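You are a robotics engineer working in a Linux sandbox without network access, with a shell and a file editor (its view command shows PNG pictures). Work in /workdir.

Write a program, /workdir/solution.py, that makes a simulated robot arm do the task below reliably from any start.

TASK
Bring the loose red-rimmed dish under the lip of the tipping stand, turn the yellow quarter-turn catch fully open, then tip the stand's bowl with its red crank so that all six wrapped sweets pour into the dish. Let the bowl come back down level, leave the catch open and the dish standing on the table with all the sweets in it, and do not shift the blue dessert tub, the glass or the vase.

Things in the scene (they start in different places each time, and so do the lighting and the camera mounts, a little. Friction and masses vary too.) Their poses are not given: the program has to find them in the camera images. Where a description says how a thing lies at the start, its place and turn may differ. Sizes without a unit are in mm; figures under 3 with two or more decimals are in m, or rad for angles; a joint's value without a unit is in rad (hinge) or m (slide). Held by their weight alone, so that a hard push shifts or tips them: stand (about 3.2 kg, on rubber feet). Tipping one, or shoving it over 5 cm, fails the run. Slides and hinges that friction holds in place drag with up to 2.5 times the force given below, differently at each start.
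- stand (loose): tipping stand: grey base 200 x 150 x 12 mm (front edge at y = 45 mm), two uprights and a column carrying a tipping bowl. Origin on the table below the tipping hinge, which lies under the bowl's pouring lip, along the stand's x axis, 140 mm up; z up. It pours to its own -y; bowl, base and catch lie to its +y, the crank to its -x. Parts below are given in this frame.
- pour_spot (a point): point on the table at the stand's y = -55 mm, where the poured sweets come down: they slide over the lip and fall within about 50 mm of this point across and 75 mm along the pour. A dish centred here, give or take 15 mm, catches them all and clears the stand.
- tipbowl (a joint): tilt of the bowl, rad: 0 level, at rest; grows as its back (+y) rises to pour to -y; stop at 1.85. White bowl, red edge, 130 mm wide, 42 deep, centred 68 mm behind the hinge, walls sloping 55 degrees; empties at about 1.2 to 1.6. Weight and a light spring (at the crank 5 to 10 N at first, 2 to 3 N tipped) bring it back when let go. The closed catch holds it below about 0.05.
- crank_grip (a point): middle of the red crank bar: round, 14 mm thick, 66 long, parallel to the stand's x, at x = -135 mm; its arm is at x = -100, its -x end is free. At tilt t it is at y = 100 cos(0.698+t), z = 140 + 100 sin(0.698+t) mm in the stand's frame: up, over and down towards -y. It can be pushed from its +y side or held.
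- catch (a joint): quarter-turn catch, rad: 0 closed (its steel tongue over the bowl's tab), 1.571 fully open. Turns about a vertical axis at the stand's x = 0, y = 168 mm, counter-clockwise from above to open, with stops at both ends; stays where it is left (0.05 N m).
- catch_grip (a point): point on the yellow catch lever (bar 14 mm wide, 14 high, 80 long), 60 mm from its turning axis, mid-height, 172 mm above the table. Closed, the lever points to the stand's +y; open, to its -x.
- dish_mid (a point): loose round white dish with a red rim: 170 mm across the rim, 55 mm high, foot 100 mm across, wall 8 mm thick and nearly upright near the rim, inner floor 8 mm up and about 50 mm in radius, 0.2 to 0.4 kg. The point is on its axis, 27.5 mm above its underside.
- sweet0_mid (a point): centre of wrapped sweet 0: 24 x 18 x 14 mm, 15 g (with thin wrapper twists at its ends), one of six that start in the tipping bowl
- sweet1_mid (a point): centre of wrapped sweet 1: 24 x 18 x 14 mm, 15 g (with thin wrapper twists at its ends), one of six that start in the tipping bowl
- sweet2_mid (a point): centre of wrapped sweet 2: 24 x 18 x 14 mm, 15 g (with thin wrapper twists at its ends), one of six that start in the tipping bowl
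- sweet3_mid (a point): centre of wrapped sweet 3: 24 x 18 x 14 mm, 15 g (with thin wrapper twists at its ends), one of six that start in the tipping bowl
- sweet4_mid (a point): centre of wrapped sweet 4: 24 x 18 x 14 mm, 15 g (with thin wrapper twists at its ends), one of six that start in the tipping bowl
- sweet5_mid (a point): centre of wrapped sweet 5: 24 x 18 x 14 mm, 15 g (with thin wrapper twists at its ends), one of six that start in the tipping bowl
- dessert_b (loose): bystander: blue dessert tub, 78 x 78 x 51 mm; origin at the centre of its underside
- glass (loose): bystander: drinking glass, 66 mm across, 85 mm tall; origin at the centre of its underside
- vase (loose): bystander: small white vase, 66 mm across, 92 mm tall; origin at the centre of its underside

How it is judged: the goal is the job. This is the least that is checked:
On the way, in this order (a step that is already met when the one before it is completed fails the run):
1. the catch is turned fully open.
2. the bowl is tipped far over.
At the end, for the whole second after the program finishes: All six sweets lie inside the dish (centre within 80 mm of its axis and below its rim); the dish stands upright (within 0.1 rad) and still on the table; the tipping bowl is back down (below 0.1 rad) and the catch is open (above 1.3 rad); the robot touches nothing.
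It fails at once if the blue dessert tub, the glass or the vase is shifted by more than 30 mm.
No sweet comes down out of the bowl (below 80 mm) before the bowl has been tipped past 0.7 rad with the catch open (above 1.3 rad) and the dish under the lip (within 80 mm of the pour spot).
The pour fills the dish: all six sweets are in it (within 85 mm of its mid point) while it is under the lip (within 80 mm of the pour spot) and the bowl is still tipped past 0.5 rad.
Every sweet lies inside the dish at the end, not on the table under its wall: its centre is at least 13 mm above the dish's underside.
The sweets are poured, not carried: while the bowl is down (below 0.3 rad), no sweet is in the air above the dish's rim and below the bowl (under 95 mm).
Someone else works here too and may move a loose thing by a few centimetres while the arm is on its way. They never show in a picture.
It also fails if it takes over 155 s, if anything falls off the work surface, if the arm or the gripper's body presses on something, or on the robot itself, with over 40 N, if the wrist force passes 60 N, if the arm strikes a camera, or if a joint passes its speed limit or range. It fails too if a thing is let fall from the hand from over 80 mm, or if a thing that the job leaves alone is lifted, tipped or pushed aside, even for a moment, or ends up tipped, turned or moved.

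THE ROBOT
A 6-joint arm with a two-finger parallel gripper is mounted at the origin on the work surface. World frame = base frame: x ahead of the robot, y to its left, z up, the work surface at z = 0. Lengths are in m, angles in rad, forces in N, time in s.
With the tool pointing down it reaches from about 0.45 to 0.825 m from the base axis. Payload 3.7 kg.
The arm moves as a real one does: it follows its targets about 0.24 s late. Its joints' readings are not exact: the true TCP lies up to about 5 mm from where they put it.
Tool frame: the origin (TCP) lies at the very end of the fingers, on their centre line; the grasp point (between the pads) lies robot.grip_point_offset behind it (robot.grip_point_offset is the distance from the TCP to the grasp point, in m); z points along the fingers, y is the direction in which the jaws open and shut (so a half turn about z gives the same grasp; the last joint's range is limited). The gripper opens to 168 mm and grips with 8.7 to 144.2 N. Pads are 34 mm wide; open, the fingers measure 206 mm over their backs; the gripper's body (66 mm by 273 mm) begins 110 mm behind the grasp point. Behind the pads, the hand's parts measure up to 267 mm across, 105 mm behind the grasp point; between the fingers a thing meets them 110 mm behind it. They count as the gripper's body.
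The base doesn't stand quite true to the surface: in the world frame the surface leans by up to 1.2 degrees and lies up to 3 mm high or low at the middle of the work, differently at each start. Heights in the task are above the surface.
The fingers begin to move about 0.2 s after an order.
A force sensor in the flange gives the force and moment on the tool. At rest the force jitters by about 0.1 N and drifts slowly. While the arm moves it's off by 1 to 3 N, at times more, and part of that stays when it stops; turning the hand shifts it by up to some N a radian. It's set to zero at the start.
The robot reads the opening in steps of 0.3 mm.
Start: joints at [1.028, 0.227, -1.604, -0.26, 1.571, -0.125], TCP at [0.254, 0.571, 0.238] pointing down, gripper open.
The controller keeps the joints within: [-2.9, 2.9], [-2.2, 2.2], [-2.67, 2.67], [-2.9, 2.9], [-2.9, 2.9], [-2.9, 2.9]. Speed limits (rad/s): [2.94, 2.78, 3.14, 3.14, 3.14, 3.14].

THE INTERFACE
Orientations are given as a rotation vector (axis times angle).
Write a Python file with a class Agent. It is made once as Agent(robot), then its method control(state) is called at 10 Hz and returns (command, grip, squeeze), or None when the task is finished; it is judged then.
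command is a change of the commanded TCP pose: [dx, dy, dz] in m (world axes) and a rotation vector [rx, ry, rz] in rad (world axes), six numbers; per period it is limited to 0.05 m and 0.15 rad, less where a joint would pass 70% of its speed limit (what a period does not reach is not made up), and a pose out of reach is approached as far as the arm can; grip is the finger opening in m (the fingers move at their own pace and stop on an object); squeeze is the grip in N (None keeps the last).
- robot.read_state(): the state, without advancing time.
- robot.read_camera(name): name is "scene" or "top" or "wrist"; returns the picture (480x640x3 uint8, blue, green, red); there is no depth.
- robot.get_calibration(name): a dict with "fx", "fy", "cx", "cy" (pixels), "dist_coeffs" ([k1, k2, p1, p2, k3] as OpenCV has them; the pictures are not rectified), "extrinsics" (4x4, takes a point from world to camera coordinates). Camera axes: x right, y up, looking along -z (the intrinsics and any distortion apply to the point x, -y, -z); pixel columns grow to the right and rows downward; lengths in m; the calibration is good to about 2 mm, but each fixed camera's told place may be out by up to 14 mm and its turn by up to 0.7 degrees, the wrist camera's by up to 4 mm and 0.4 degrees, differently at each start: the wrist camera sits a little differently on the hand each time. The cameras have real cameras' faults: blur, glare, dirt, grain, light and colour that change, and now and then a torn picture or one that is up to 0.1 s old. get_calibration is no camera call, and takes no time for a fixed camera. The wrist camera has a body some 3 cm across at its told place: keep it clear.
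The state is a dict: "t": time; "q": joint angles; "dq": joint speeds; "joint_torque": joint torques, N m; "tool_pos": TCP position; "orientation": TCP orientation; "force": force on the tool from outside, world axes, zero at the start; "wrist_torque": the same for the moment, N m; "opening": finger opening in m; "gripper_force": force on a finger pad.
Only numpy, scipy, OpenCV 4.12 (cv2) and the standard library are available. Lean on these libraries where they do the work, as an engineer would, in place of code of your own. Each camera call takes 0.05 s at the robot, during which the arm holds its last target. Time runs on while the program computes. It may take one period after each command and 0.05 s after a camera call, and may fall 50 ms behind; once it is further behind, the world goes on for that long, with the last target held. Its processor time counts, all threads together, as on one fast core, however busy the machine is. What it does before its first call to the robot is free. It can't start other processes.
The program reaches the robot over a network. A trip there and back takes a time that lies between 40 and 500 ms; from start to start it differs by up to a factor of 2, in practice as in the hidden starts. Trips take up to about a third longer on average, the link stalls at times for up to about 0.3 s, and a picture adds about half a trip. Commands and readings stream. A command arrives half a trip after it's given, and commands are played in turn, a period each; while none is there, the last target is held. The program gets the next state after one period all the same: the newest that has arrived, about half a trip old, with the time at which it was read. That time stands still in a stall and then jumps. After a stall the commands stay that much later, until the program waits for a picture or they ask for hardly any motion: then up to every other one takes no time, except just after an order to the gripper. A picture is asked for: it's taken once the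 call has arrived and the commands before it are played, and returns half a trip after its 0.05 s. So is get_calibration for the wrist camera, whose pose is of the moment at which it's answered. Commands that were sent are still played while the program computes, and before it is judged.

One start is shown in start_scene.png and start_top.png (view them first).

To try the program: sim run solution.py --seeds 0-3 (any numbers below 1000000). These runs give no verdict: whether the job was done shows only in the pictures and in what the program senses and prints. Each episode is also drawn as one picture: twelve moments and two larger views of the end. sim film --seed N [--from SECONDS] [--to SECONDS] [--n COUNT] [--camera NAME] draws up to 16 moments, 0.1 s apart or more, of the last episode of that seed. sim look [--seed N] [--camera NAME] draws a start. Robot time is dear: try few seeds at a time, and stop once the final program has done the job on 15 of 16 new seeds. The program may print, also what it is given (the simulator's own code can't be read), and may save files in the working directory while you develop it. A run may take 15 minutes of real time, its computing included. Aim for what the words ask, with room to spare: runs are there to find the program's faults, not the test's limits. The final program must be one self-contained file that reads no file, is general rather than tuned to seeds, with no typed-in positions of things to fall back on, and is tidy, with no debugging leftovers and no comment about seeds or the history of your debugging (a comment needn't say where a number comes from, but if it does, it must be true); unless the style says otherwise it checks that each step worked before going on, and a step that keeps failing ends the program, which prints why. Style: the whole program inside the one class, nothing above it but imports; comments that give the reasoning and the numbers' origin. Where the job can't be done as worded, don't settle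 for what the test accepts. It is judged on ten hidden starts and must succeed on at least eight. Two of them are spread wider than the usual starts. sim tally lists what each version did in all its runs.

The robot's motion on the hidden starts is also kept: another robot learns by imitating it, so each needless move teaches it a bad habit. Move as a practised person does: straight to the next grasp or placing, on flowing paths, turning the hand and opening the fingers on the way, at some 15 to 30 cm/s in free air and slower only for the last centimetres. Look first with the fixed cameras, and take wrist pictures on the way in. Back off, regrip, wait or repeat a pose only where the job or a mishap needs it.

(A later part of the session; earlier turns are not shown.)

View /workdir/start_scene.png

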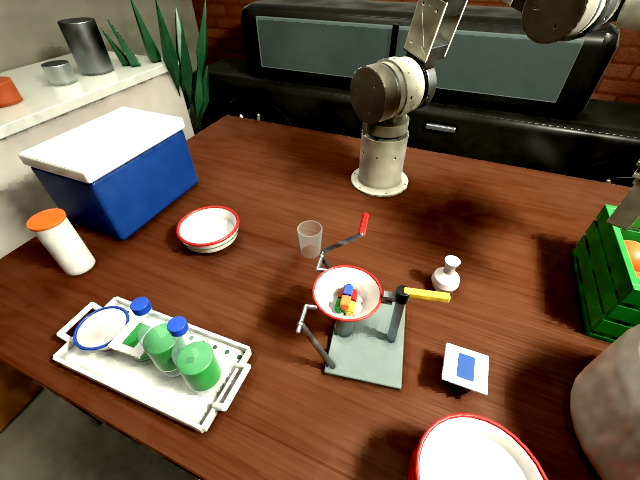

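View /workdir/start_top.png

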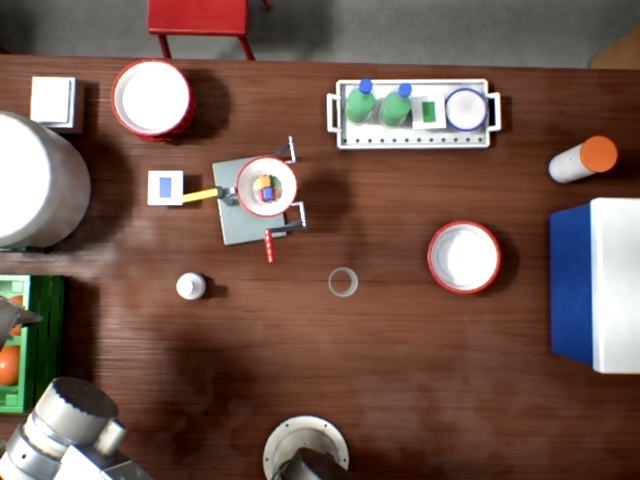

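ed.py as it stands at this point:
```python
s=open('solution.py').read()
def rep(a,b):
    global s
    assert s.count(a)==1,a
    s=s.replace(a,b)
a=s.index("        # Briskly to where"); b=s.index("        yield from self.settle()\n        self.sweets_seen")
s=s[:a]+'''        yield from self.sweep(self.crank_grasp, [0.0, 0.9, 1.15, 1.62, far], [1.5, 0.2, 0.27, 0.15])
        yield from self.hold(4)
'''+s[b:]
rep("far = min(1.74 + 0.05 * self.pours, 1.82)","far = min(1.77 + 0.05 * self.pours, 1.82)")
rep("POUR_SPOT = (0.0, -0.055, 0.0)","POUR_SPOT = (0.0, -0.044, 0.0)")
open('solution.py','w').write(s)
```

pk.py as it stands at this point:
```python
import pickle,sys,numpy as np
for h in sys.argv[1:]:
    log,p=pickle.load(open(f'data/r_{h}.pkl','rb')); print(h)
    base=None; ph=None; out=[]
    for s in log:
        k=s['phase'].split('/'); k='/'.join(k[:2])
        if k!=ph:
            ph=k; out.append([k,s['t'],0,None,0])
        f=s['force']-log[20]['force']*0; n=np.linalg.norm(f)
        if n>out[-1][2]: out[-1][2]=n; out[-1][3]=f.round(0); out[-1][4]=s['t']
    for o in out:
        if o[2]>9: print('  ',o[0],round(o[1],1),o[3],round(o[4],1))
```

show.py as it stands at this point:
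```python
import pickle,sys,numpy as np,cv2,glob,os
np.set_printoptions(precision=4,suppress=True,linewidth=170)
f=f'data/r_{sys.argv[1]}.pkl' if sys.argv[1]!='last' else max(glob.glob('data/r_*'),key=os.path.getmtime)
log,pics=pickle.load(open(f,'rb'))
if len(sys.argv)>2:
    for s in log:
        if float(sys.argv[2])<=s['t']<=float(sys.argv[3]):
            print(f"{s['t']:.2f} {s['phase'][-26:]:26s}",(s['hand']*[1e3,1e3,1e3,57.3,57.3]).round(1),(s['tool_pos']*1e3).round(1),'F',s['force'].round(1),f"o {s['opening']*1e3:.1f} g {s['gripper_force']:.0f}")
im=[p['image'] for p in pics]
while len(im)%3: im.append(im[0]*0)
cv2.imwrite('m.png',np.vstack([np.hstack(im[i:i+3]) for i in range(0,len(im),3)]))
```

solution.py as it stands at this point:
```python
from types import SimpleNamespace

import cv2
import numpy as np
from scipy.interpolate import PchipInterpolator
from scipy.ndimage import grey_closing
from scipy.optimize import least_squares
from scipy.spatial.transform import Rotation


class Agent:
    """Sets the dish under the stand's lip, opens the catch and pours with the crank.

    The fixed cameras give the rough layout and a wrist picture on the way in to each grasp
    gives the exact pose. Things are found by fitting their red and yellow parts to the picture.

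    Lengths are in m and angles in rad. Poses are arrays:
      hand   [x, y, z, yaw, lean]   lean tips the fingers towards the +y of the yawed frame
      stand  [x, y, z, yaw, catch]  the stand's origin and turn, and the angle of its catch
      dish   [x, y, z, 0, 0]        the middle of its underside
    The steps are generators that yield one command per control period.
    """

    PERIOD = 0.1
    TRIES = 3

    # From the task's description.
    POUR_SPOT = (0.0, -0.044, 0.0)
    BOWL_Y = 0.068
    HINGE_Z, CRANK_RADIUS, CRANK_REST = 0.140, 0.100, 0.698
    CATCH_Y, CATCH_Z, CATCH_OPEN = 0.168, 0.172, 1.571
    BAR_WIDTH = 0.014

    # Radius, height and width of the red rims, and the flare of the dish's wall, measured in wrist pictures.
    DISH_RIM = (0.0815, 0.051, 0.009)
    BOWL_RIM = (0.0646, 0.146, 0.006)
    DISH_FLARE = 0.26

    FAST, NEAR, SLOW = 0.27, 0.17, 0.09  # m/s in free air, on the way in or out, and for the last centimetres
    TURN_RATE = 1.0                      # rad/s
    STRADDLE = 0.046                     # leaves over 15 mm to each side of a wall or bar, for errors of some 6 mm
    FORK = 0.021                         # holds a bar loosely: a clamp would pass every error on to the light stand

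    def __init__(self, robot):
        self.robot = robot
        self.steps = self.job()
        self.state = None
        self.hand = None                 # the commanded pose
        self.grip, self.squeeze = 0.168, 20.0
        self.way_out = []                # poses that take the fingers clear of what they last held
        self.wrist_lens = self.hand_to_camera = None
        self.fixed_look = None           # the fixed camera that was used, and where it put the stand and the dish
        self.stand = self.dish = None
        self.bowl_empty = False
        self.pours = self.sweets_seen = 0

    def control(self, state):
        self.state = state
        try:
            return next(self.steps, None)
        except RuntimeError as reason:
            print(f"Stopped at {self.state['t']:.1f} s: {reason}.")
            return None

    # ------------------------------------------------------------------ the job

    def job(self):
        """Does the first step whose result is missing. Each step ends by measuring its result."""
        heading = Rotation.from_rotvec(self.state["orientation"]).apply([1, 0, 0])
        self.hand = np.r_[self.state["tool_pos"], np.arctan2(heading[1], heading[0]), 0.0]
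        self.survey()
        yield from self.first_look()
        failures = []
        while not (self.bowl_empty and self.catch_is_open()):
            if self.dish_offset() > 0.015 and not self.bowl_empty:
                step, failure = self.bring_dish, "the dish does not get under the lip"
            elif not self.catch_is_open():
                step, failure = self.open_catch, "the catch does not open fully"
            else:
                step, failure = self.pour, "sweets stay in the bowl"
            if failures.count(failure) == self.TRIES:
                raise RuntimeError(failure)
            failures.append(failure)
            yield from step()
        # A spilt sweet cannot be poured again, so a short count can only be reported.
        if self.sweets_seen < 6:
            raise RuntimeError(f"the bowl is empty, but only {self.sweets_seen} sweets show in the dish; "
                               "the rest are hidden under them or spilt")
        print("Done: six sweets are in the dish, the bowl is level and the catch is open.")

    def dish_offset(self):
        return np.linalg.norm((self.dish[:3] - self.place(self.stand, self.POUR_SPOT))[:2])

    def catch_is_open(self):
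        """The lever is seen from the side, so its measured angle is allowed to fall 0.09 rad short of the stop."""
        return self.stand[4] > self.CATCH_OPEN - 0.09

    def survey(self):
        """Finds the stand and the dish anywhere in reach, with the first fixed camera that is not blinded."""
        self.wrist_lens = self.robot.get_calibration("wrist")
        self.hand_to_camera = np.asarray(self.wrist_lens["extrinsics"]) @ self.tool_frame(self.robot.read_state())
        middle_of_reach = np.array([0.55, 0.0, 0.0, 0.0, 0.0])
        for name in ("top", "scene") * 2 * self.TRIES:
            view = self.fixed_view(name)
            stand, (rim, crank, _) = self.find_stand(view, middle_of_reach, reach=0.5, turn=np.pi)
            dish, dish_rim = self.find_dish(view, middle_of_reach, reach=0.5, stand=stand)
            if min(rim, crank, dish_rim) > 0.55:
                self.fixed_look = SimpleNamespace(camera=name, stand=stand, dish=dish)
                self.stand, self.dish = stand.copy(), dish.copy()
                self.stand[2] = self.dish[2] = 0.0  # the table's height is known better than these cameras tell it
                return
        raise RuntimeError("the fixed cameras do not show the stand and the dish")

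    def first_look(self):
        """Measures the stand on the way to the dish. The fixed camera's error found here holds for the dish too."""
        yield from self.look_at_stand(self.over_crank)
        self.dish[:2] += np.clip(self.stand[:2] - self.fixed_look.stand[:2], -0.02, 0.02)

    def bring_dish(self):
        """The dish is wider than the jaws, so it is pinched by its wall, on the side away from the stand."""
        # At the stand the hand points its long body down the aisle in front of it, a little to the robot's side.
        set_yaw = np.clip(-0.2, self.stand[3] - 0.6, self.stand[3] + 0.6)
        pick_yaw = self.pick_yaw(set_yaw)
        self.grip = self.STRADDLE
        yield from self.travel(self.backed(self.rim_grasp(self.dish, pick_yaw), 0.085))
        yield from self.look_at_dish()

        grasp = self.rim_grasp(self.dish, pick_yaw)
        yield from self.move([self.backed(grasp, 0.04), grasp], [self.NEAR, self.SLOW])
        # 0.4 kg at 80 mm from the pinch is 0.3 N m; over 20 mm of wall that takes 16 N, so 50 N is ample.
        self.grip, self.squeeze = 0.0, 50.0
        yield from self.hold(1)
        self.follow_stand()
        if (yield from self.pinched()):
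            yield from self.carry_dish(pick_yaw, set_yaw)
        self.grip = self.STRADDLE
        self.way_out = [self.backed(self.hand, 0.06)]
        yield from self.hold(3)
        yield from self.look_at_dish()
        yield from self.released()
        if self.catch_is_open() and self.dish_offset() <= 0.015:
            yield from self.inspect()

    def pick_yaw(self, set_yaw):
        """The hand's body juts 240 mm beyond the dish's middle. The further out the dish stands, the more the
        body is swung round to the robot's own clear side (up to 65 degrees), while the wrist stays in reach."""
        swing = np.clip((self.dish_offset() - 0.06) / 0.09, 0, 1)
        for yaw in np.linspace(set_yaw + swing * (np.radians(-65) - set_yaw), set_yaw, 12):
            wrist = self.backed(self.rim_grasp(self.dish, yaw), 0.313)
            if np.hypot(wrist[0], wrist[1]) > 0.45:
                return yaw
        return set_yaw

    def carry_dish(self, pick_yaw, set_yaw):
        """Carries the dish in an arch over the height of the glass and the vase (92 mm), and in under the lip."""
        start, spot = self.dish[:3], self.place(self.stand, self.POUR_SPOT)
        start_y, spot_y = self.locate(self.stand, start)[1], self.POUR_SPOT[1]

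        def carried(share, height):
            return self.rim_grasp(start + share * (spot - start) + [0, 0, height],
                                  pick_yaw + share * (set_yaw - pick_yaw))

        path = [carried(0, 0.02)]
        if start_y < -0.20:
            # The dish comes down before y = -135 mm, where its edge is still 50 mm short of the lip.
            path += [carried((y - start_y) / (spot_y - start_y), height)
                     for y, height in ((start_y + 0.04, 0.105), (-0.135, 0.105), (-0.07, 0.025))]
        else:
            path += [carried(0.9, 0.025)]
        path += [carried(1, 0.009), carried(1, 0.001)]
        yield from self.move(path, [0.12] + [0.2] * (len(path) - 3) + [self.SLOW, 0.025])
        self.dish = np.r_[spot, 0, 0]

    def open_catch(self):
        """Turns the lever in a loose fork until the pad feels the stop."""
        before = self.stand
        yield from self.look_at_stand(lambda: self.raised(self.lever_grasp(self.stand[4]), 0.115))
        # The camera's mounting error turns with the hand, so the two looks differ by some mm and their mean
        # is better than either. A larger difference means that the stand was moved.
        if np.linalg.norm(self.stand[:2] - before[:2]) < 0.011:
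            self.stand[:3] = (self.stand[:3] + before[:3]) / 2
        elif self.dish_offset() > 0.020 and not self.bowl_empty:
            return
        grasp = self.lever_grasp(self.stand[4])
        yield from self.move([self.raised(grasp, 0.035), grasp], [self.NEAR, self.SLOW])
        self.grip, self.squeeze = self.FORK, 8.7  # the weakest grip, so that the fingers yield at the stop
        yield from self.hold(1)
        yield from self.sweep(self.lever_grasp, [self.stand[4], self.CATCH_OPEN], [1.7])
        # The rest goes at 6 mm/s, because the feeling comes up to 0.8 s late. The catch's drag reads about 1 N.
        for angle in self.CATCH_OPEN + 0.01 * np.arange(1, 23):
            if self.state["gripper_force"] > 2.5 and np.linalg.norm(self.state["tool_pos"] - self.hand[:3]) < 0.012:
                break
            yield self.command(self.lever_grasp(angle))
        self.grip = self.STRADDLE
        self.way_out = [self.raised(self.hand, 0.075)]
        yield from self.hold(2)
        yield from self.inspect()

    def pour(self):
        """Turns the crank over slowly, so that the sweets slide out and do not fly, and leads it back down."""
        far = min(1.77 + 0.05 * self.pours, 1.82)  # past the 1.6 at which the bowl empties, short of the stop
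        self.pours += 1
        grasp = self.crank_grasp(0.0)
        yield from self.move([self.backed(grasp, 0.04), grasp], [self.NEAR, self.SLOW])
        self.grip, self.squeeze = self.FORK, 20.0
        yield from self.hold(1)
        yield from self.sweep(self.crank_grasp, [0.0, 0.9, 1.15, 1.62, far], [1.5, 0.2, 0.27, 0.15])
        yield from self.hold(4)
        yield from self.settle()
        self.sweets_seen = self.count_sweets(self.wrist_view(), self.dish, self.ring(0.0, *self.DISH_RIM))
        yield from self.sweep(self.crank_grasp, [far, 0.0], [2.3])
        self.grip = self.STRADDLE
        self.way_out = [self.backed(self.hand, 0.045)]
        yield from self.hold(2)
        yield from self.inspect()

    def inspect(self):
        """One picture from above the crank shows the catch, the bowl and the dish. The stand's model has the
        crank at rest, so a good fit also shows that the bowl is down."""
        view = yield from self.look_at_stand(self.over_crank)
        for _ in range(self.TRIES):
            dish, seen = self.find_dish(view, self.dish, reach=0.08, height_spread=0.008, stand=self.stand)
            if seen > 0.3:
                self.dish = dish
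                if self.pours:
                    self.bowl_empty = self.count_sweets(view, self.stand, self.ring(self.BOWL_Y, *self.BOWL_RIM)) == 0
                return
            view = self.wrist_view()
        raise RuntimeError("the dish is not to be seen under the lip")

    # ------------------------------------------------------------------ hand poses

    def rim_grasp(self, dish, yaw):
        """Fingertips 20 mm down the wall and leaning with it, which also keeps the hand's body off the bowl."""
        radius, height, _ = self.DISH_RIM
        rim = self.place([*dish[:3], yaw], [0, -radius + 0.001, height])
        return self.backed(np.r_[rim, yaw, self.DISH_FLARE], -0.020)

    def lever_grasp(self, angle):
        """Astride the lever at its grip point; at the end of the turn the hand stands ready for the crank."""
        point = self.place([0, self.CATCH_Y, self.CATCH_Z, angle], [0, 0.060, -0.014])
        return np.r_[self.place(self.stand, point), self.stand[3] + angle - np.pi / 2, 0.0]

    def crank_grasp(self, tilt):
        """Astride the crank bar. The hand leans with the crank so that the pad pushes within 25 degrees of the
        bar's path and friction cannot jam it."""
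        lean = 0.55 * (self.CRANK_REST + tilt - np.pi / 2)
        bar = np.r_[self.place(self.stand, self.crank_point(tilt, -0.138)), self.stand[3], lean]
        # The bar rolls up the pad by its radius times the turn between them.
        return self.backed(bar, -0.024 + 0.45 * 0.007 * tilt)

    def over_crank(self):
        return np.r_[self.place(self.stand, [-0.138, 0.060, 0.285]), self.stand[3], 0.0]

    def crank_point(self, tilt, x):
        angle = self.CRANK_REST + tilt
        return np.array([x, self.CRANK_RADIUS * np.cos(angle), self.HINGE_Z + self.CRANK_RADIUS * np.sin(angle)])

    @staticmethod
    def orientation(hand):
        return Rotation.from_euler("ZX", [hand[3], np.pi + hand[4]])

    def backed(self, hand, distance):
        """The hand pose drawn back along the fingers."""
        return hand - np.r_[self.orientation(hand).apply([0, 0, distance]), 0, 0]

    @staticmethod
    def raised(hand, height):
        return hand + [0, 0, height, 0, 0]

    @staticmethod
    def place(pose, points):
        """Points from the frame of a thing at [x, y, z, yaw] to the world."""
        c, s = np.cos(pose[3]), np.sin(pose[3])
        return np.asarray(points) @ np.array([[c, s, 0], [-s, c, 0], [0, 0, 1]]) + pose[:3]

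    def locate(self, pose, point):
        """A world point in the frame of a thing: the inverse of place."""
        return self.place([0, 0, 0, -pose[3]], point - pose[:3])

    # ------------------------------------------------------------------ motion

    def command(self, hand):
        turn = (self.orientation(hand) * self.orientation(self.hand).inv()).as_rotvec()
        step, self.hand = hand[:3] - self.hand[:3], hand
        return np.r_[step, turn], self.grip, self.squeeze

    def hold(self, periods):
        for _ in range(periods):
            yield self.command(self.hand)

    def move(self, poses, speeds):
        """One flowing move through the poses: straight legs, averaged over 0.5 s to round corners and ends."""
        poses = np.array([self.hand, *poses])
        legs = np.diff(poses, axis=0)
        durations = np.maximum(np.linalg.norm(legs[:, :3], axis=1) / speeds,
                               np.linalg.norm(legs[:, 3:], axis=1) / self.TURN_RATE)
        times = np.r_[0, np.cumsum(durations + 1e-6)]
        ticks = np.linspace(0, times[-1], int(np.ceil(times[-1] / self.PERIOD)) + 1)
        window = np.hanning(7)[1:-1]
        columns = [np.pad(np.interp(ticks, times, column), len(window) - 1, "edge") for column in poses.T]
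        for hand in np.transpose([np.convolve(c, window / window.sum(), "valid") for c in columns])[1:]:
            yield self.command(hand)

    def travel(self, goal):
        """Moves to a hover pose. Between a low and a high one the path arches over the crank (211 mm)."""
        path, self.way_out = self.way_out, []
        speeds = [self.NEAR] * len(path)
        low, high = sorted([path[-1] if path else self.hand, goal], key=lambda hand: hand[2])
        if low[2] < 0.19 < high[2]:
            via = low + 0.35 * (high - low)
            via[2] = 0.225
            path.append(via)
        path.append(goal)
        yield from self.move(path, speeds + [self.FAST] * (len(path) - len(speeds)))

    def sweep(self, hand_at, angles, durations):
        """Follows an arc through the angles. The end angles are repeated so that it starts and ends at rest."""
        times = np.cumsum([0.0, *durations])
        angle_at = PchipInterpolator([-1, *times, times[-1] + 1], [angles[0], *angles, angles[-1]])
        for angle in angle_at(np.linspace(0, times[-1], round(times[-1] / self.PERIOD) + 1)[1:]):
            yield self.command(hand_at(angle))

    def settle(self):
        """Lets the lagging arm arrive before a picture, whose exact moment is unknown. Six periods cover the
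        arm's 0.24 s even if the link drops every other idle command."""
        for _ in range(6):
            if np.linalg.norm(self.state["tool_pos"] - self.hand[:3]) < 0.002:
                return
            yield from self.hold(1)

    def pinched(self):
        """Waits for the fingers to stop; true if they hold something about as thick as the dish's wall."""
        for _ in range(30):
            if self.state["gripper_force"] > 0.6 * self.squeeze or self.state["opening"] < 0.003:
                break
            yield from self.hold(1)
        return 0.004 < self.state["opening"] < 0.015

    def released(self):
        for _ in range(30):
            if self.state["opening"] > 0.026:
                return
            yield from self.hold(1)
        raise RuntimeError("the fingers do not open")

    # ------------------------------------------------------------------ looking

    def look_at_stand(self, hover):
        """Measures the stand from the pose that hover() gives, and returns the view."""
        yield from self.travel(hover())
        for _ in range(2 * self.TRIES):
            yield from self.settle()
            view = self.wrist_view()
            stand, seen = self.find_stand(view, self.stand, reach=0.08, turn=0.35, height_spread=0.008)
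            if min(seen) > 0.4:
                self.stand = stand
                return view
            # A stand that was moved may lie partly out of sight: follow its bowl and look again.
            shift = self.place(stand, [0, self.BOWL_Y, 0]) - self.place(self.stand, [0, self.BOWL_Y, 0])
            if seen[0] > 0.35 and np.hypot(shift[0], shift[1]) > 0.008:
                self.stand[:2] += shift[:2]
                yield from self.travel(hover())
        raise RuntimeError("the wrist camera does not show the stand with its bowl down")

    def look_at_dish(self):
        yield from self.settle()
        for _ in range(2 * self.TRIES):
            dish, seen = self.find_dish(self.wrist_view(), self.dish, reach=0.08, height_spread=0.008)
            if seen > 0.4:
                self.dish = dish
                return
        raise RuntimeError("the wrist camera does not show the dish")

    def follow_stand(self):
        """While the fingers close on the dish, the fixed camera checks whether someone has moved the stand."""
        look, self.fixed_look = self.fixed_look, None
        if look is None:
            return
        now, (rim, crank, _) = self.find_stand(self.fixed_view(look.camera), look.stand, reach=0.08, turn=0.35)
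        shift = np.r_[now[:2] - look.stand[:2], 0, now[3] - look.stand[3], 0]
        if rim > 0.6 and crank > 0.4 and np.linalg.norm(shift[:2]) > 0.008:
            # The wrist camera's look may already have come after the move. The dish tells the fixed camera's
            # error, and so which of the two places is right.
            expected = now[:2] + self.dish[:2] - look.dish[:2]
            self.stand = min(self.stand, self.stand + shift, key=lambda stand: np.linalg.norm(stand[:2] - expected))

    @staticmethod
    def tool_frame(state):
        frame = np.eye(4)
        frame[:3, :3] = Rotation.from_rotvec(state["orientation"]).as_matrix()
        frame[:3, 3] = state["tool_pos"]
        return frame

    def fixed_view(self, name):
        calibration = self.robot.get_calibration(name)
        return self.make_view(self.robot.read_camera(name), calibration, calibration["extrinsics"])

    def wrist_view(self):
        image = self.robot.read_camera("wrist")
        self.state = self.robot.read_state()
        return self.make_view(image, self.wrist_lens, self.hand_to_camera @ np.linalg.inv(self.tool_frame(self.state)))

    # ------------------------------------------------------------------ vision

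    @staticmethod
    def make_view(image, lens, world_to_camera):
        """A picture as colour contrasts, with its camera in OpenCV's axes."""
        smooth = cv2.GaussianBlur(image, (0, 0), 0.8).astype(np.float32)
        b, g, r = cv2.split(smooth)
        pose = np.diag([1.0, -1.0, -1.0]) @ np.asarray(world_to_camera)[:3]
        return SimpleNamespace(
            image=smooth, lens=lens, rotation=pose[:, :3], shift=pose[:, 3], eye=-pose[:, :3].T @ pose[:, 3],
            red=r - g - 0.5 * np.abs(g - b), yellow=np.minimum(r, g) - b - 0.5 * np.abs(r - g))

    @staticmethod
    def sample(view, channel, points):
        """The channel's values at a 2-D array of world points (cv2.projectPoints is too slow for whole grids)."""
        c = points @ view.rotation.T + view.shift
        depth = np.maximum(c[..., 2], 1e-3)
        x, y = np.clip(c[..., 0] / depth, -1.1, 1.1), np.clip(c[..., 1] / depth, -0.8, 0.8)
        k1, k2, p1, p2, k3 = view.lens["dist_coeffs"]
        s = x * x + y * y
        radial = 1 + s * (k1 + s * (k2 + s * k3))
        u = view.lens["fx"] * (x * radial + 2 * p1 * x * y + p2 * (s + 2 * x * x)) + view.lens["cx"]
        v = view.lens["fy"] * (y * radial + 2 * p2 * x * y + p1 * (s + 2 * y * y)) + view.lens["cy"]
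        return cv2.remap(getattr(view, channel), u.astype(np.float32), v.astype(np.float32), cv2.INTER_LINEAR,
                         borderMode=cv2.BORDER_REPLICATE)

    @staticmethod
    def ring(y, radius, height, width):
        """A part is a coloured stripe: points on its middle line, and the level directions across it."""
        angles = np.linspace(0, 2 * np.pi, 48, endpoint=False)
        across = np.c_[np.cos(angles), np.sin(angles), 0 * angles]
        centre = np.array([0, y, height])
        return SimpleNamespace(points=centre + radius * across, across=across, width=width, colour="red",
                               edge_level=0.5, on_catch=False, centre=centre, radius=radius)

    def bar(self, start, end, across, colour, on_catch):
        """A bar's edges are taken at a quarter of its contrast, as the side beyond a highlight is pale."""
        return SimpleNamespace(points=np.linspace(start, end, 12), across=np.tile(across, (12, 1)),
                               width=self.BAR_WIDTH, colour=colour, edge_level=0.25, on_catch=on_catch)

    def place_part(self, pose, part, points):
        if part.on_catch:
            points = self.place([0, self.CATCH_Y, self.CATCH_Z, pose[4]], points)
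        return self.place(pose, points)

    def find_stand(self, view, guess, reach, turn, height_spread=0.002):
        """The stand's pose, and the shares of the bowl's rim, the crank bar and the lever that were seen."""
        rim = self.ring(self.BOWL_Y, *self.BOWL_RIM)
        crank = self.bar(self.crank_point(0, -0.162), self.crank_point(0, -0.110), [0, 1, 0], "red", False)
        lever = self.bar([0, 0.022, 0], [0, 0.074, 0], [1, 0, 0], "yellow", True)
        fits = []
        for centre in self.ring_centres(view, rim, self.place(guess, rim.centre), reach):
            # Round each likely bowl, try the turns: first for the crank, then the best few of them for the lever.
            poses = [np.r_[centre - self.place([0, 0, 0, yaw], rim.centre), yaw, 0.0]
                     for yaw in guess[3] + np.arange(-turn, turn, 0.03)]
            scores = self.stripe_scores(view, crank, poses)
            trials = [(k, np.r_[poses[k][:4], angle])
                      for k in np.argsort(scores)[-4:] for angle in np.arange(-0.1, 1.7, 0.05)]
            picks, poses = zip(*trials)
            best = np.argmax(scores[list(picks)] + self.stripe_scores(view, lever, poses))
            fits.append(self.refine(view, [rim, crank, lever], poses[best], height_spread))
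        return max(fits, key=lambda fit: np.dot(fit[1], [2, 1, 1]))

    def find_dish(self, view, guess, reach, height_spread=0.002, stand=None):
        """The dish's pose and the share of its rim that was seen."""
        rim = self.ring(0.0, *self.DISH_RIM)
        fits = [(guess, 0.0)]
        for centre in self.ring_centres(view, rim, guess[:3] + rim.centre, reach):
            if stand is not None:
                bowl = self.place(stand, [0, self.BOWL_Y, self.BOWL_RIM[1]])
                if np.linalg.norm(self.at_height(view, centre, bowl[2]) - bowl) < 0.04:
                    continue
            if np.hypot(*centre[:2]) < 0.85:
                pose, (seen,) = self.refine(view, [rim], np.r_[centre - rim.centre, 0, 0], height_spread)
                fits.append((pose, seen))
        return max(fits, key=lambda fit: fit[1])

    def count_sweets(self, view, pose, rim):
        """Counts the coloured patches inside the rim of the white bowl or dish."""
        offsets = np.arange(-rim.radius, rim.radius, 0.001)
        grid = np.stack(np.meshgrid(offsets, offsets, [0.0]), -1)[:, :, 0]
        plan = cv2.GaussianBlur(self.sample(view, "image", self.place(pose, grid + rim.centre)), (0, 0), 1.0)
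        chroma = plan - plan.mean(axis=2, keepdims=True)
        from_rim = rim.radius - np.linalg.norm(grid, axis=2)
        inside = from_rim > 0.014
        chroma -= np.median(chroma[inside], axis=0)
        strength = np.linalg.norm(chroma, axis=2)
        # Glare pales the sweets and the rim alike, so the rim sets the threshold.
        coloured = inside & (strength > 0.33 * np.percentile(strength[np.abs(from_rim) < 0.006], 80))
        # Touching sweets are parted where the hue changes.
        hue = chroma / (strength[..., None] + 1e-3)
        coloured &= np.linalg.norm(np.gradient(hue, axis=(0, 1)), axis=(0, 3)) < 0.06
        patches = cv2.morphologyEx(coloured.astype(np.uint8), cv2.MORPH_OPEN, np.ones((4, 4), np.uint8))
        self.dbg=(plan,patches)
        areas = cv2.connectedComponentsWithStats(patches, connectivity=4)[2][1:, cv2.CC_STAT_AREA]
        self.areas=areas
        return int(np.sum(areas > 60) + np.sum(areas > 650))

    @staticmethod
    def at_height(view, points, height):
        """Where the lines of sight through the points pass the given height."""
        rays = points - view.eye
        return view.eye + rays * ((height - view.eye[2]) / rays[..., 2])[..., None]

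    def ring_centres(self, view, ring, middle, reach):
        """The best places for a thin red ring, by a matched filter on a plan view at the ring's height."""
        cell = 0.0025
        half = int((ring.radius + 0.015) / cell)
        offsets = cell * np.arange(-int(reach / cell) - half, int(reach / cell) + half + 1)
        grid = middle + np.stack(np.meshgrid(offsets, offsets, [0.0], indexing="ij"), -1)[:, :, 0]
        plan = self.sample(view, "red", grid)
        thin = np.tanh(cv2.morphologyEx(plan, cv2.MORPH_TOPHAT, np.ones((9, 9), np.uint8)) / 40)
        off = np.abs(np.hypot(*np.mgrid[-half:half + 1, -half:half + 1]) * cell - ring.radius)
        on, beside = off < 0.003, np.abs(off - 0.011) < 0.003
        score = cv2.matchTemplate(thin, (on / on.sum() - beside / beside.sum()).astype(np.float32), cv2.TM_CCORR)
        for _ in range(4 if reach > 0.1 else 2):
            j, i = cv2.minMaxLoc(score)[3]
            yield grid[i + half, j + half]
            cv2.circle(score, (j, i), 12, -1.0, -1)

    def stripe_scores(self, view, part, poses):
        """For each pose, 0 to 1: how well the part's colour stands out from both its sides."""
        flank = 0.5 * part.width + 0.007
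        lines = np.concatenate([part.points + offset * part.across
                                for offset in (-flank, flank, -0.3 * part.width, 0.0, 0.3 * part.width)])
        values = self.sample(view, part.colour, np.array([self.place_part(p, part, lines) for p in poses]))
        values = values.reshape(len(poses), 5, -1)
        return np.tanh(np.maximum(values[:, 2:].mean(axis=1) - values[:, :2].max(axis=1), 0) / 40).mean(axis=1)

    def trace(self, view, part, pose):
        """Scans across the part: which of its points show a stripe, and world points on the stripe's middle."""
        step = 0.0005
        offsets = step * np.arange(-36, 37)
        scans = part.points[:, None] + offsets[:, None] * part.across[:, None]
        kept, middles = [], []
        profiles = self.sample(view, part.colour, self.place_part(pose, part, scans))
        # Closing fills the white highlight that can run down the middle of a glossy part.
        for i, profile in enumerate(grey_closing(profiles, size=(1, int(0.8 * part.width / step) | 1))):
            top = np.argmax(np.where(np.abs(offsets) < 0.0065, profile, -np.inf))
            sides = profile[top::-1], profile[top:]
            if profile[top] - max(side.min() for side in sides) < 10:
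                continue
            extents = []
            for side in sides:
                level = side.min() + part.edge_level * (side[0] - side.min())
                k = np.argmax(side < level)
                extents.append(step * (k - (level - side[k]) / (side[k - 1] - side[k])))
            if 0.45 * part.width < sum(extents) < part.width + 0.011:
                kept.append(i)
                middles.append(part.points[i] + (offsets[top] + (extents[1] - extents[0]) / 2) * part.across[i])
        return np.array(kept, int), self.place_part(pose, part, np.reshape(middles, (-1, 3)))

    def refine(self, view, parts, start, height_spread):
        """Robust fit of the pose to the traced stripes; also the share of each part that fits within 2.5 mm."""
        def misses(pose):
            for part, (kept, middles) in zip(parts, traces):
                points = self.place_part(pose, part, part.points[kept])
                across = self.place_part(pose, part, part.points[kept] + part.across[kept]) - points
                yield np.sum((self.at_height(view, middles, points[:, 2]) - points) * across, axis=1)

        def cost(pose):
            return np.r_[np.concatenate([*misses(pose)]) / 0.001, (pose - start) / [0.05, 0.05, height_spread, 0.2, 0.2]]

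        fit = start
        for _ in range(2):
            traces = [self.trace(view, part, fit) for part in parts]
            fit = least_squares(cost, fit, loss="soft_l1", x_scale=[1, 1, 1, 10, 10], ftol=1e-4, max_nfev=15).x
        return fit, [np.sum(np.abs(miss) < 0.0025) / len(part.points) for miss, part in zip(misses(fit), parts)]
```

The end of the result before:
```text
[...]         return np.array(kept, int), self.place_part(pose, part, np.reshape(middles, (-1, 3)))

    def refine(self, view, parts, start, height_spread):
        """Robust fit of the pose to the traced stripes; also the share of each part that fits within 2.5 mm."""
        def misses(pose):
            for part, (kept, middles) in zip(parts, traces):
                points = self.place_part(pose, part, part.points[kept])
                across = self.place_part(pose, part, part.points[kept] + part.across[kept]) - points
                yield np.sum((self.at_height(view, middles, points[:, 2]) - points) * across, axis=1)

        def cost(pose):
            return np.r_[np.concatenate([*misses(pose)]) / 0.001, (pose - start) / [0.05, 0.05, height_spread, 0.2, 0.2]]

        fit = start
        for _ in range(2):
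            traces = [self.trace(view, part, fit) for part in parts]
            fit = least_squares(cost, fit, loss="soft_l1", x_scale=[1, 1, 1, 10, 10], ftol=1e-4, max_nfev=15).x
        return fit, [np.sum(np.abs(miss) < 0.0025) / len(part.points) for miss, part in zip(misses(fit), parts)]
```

```bash
cd /workdir; cat > ed.py <<'E'
s=open('solution.py').read()
def rep(a,b,n=1):
    global s
    assert s.count(a)==n,a
    s=s.replace(a,b)
rep("        self.dbg=(plan,patches)\n",""); rep("        self.areas=areas\n","        # A sweet covers 250 to 430 mm2, less where it is partly hidden; a far larger patch is two of one colour.\n")
rep("    POUR_SPOT = (0.0, -0.044, 0.0)\n","")
rep('''    # Radius, height and width of the red rims, and the flare of the dish's wall, measured in wrist pictures.
''','''    # Radius, height and width of the red rims, and the flare of the dish's wall, estimated from wrist pictures.
''')
rep('''    DISH_FLARE = 0.26
''','''    DISH_FLARE = 0.26

    # The dish goes 11 of the allowed 15 mm to the stand's side of the pour spot (y = -55 mm): the fastest sweets
    # then land on its far slope, which checks them, and not on the flat floor, off which they can leap the rim.
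    DISH_SPOT = (0.0, -0.044, 0.0)
    DISH_TOLERANCE = 0.012
''')
s=s.replace("POUR_SPOT","DISH_SPOT")
rep("self.dish_offset() > 0.015","self.dish_offset() > self.DISH_TOLERANCE"); rep("self.dish_offset() <= 0.015","self.dish_offset() <= self.DISH_TOLERANCE")
rep("        failures = []\n","        tried = []\n"); rep("failures.count(failure)","tried.count(failure)"); rep("failures.append(failure)","tried.append(failure)")
rep('''        """The lever is seen from the side, so its measured angle is allowed to fall 0.09 rad short of the stop."""
        return self.stand[4] > self.CATCH_OPEN - 0.09''','''        """Seen from the side, a lever at its stop measures up to 0.04 rad short; twice that is allowed."""
        return self.stand[4] > self.CATCH_OPEN - 0.08''')
rep('''        # At the stand the hand points its long body down the aisle in front of it, a little to the robot's side.
''','''        # At the stand the hand's long body lies along the pour, turned a little towards the robot's side.
''')
rep('''        self.grip = self.STRADDLE
        self.way_out = [self.backed(self.hand, 0.06)]
        yield from self.hold(3)
''','''        self.grip = self.STRADDLE
        self.way_out = [self.backed(self.hand, 0.06)]
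        # The picture that checks where the dish stands is taken while the fingers open.
        yield from self.hold(3)
''')
rep('''            wrist = self.backed(self.rim_grasp(self.dish, yaw), 0.313)
''','''            wrist = self.backed(self.rim_grasp(self.dish, yaw), 0.313)  # TCP to wrist, fitted to joint readings
''')
rep("if np.hypot(wrist[0], wrist[1]) > 0.45:","if np.hypot(wrist[0], wrist[1]) > self.REACH[0]:")
rep("np.hypot(*centre[:2]) < 0.85:","np.hypot(*centre[:2]) < self.REACH[1] + 0.025:  # red rims out of reach belong to other things")
rep("    BAR_WIDTH = 0.014\n","    BAR_WIDTH = 0.014\n    REACH = (0.45, 0.825)\n")
rep("# The dish comes down before y = -135 mm, where its edge is still 50 mm short of the lip.","# The dish starts down at y = -135 mm, where its edge is still 50 mm short of the lip.")
rep("carried(1, 0.009), carried(1, 0.001)]","carried(1, 0.010), carried(1, 0.002)]  # the wrist camera's heights are good to about 3 mm")
rep("self.stand[:3] = (self.stand[:3] + before[:3]) / 2","self.stand[:4] = (self.stand[:4] + before[:4]) / 2")
a=s.index("        yield from self.sweep(self.lever_grasp"); b=s.index('            if self.state["gripper_force"] > 2.5')
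s=s[:a]+'''        # With the fork's play the stop comes at about 0.06 rad past the nominal angle. The last of the way goes
        # at 4 mm/s, because its force is felt up to 0.8 s late; the catch's own drag reads about 1 N.
        near_stop = self.CATCH_OPEN + 0.03
        duration = 0.4 + 0.9 * (near_stop - self.stand[4])
        yield from self.sweep(self.lever_grasp, [self.stand[4], near_stop], [duration])
        for angle in near_stop + 0.007 * np.arange(1, 29):
'''+s[b:]
rep('''        """Turns the crank over slowly, so that the sweets slide out and do not fly, and leads it back down."""
''','''        """Turns the crank over, counts the sweets in the dish while the bowl is up, and leads it back down."""
''')
rep('''        yield from self.sweep(self.crank_grasp, [0.0, 0.9''','''        # Gently up to 0.9 rad, where the bowl's front wall is about level, then briskly (1.7 rad/s). The sweets
        # then leave together and land flat; trickled over the lip they land askew and cartwheel.
        yield from self.sweep(self.crank_grasp, [0.0, 0.9''')
rep("        yield from self.hold(4)\n","        yield from self.hold(3)  # the sweets fall and come to rest\n")
rep('''        """Astride the crank bar. The hand leans with the crank so that the pad pushes within 25 degrees of the
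        bar's path and friction cannot jam it."""''','''        """Astride the crank bar, 3 mm outside its middle to keep off the arm. The hand leans with the crank so
        that the pad pushes within 25 degrees of the bar's path and friction cannot jam it."""''')
rep('''    def over_crank(self):
''','''    def over_crank(self):
        """From here the wrist camera has the crank, the lever, the bowl and the pour spot in one picture."""
''')
rep('''        """A picture as colour contrasts, with its camera in OpenCV's axes."""''','''        """A picture with its camera's pose in OpenCV's axes. Red and yellow are differences of channels, so
        white, grey and glare give none; the subtracted halves tone down the brown table and other hues."""''')
rep('''        """The stand's pose, and the shares of the bowl's rim, the crank bar and the lever that were seen."""''','''        """The stand's pose, within reach and turn of the guess, and the shares of the bowl's rim, the crank bar
        and the lever that were seen. height_spread is how far the guessed height is taken to be out."""''')
rep('''        """The dish's pose and the share of its rim that was seen."""''','''        """The dish's pose and the share of its rim that was seen. Given the stand, its bowl is passed over."""''')
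rep('''            if profile[top] - max(side.min() for side in sides) < 10:
''','''            if profile[top] - max(side.min() for side in sides) < 10:  # grey levels: no more than grain
''')
rep('''        def cost(pose):
            return np.r_[np.concatenate([*misses(pose)]) / 0.001, (pose - start) / [0.05, 0.05, height_spread, 0.2, 0.2]]
''','''        def cost(pose):
            # Misses count in mm; a weak pull to the start holds whatever the picture does not fix.
            pull = (pose - start) / [0.05, 0.05, height_spread, 0.2, 0.2]
            return np.r_[np.concatenate([*misses(pose)]) / 0.001, pull]
''')
open('solution.py','w').write(s)
E
python3 ed.py; awk 'length>120' solution.py
cat > fault.py <<'E'

_Dev = Agent
class Agent(_Dev):
    n_look=n_carry=n_sweep_l=n_sweep_c=0
    def look_at_dish(s):
        yield from super().look_at_dish()
        s.n_look+=1
        if s.n_look==1:
            print('FAULT dish est shifted'); s.dish[:2]+=s.place([0,0,0,s.hand[3]],[0,0.022,0])[:2]
    def carry_dish(s,a,b):
        s.n_carry+=1; print('carry')
        if s.n_carry==1: s.DISH_SPOT=(0.012,-0.07,0); print('FAULT misplace')
        yield from super().carry_dish(a,b)
        s.DISH_SPOT=_Base.DISH_SPOT
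    def open_catch(s):
        s.n_sweep_l+=1; print('catch')
        yield from super().open_catch()
    def lever_grasp(s,a):
        return super().lever_grasp(min(a,1.35) if s.n_sweep_l==1 else a)
    def crank_grasp(s,t):
        return super().crank_grasp(t*0.6 if s.pours==1 else t)
E
cat solution.py devtail.py fault.py > dev.py; sim run dev.py --seeds 102 | tee o.txt; python3 pk.py $(grep saved o.txt | awk '{print $2}'); python3 show.py last
```

View /workdir/m.png

```text
seed 102: ran (66.95 s, 0.34 s of it while the program computed)
  peaks (forces smoothed over 0.04 s; joint_speed as a share of its limit): {'wrist_N': 12.28, 'joint_speed': 0.48}; upsets: ['dish was moved 26 mm at 6.3 s']
  printed:
    0.0 pic0 stand [ 0.5605  0.0123  0.0076 -0.0857  0.1465] [1. 1. 1.] dq 0.000 cpu 0.13
    0.0 pic0 dish [ 0.5245 -0.2573  0.    ] 1.0 
    4.4 pic1 stand [ 0.5536  0.0065 -0.0027 -0.0884  0.114 ] [0.94 1.   1.  ] dq 0.003 cpu 0.05
    7.7 pic2 dish [ 0.4916 -0.2577 -0.0024] 0.77 [-0.0384 -0.2686  0.0003]
    FAULT dish est shifted
    9.0 pic3 stand [ 0.56    0.012   0.0101 -0.0845  0.1287] [1. 1. 1.] dq 0.357 cpu 0.03
    10.7 pic4 dish [ 0.4869 -0.2559  0.0623] 0.27 [-0.0433 -0.2672  0.065 ]
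    11.3 pic5 dish [ 0.5186 -0.2457  0.024 ] 0.52 [-0.0126 -0.2543  0.0267]
    13.4 pic6 dish [ 0.5286 -0.2394 -0.0006] 0.88 [-0.0032 -0.2471  0.0021]
    carry
    FAULT misplace
    19.4 pic7 dish [ 0.5611 -0.0633  0.0003] 0.65 [ 0.0136 -0.0688  0.003 ]
    21.4 pic8 dish [ 0.5614 -0.0633  0.0001] 0.83 [ 0.0139 -0.0688  0.0029]
    carry
    25.7 pic9 dish [ 0.5511 -0.036   0.0003] 0.67 [ 0.0013 -0.0425  0.003 ]
    catch
    29.2 pic10 stand [ 0.5502  0.0057 -0.0025 -0.0853  0.1244] [0.69 1.   1.  ] dq 0.002 cpu 0.04
    38.0 pic11 stand [ 0.5535  0.0069 -0.001  -0.0899  1.2767] [0.79 1.   1.  ] dq 0.002 cpu 0.05
    38.0 pic11 dish [ 0.5502 -0.0372  0.0006] 0.62 [ 0.0007 -0.0442  0.0017]
    catch
    40.2 pic12 stand [ 0.5523  0.007  -0.003  -0.0826  1.2873] [0.98 0.83 1.  ] dq 0.003 cpu 0.05
    46.2 pic13 stand [ 0.5536  0.0068 -0.0012 -0.0885  1.5479] [0.83 1.   1.  ] dq 0.003 cpu 0.04
    46.2 pic13 dish [ 0.5501 -0.0376 -0.0002] 0.67 [ 0.0004 -0.0446  0.0009]
    55.8 pic15 stand [ 0.5538  0.0067 -0.0012 -0.0877  1.5442] [0.83 1.   1.  ] dq 0.006 cpu 0.04
    55.8 pic15 dish [ 0.5503 -0.0375 -0.0001] 0.73 [ 0.0004 -0.0444  0.0011]
    65.4 pic17 stand [ 0.5539  0.0068 -0.0011 -0.0863  1.5447] [0.83 1.   1.  ] dq 0.006 cpu 0.05
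    65.4 pic17 dish [ 0.5502 -0.0381 -0.0003] 0.67 [ 0.0002 -0.0451  0.0008]
    Done: six sweets are in the dish, the bowl is level and the catch is open.
    saved 2625256674
seed 102 drawn, picture: /workdir/pics/film_20_102.png
1 run
2625256674
   bring_dish/look_at_dish 18.4 [-3. -1. 13.] 18.6
   open_catch/open_catch 25.1 [ 2. 10. -1.] 44.0
```

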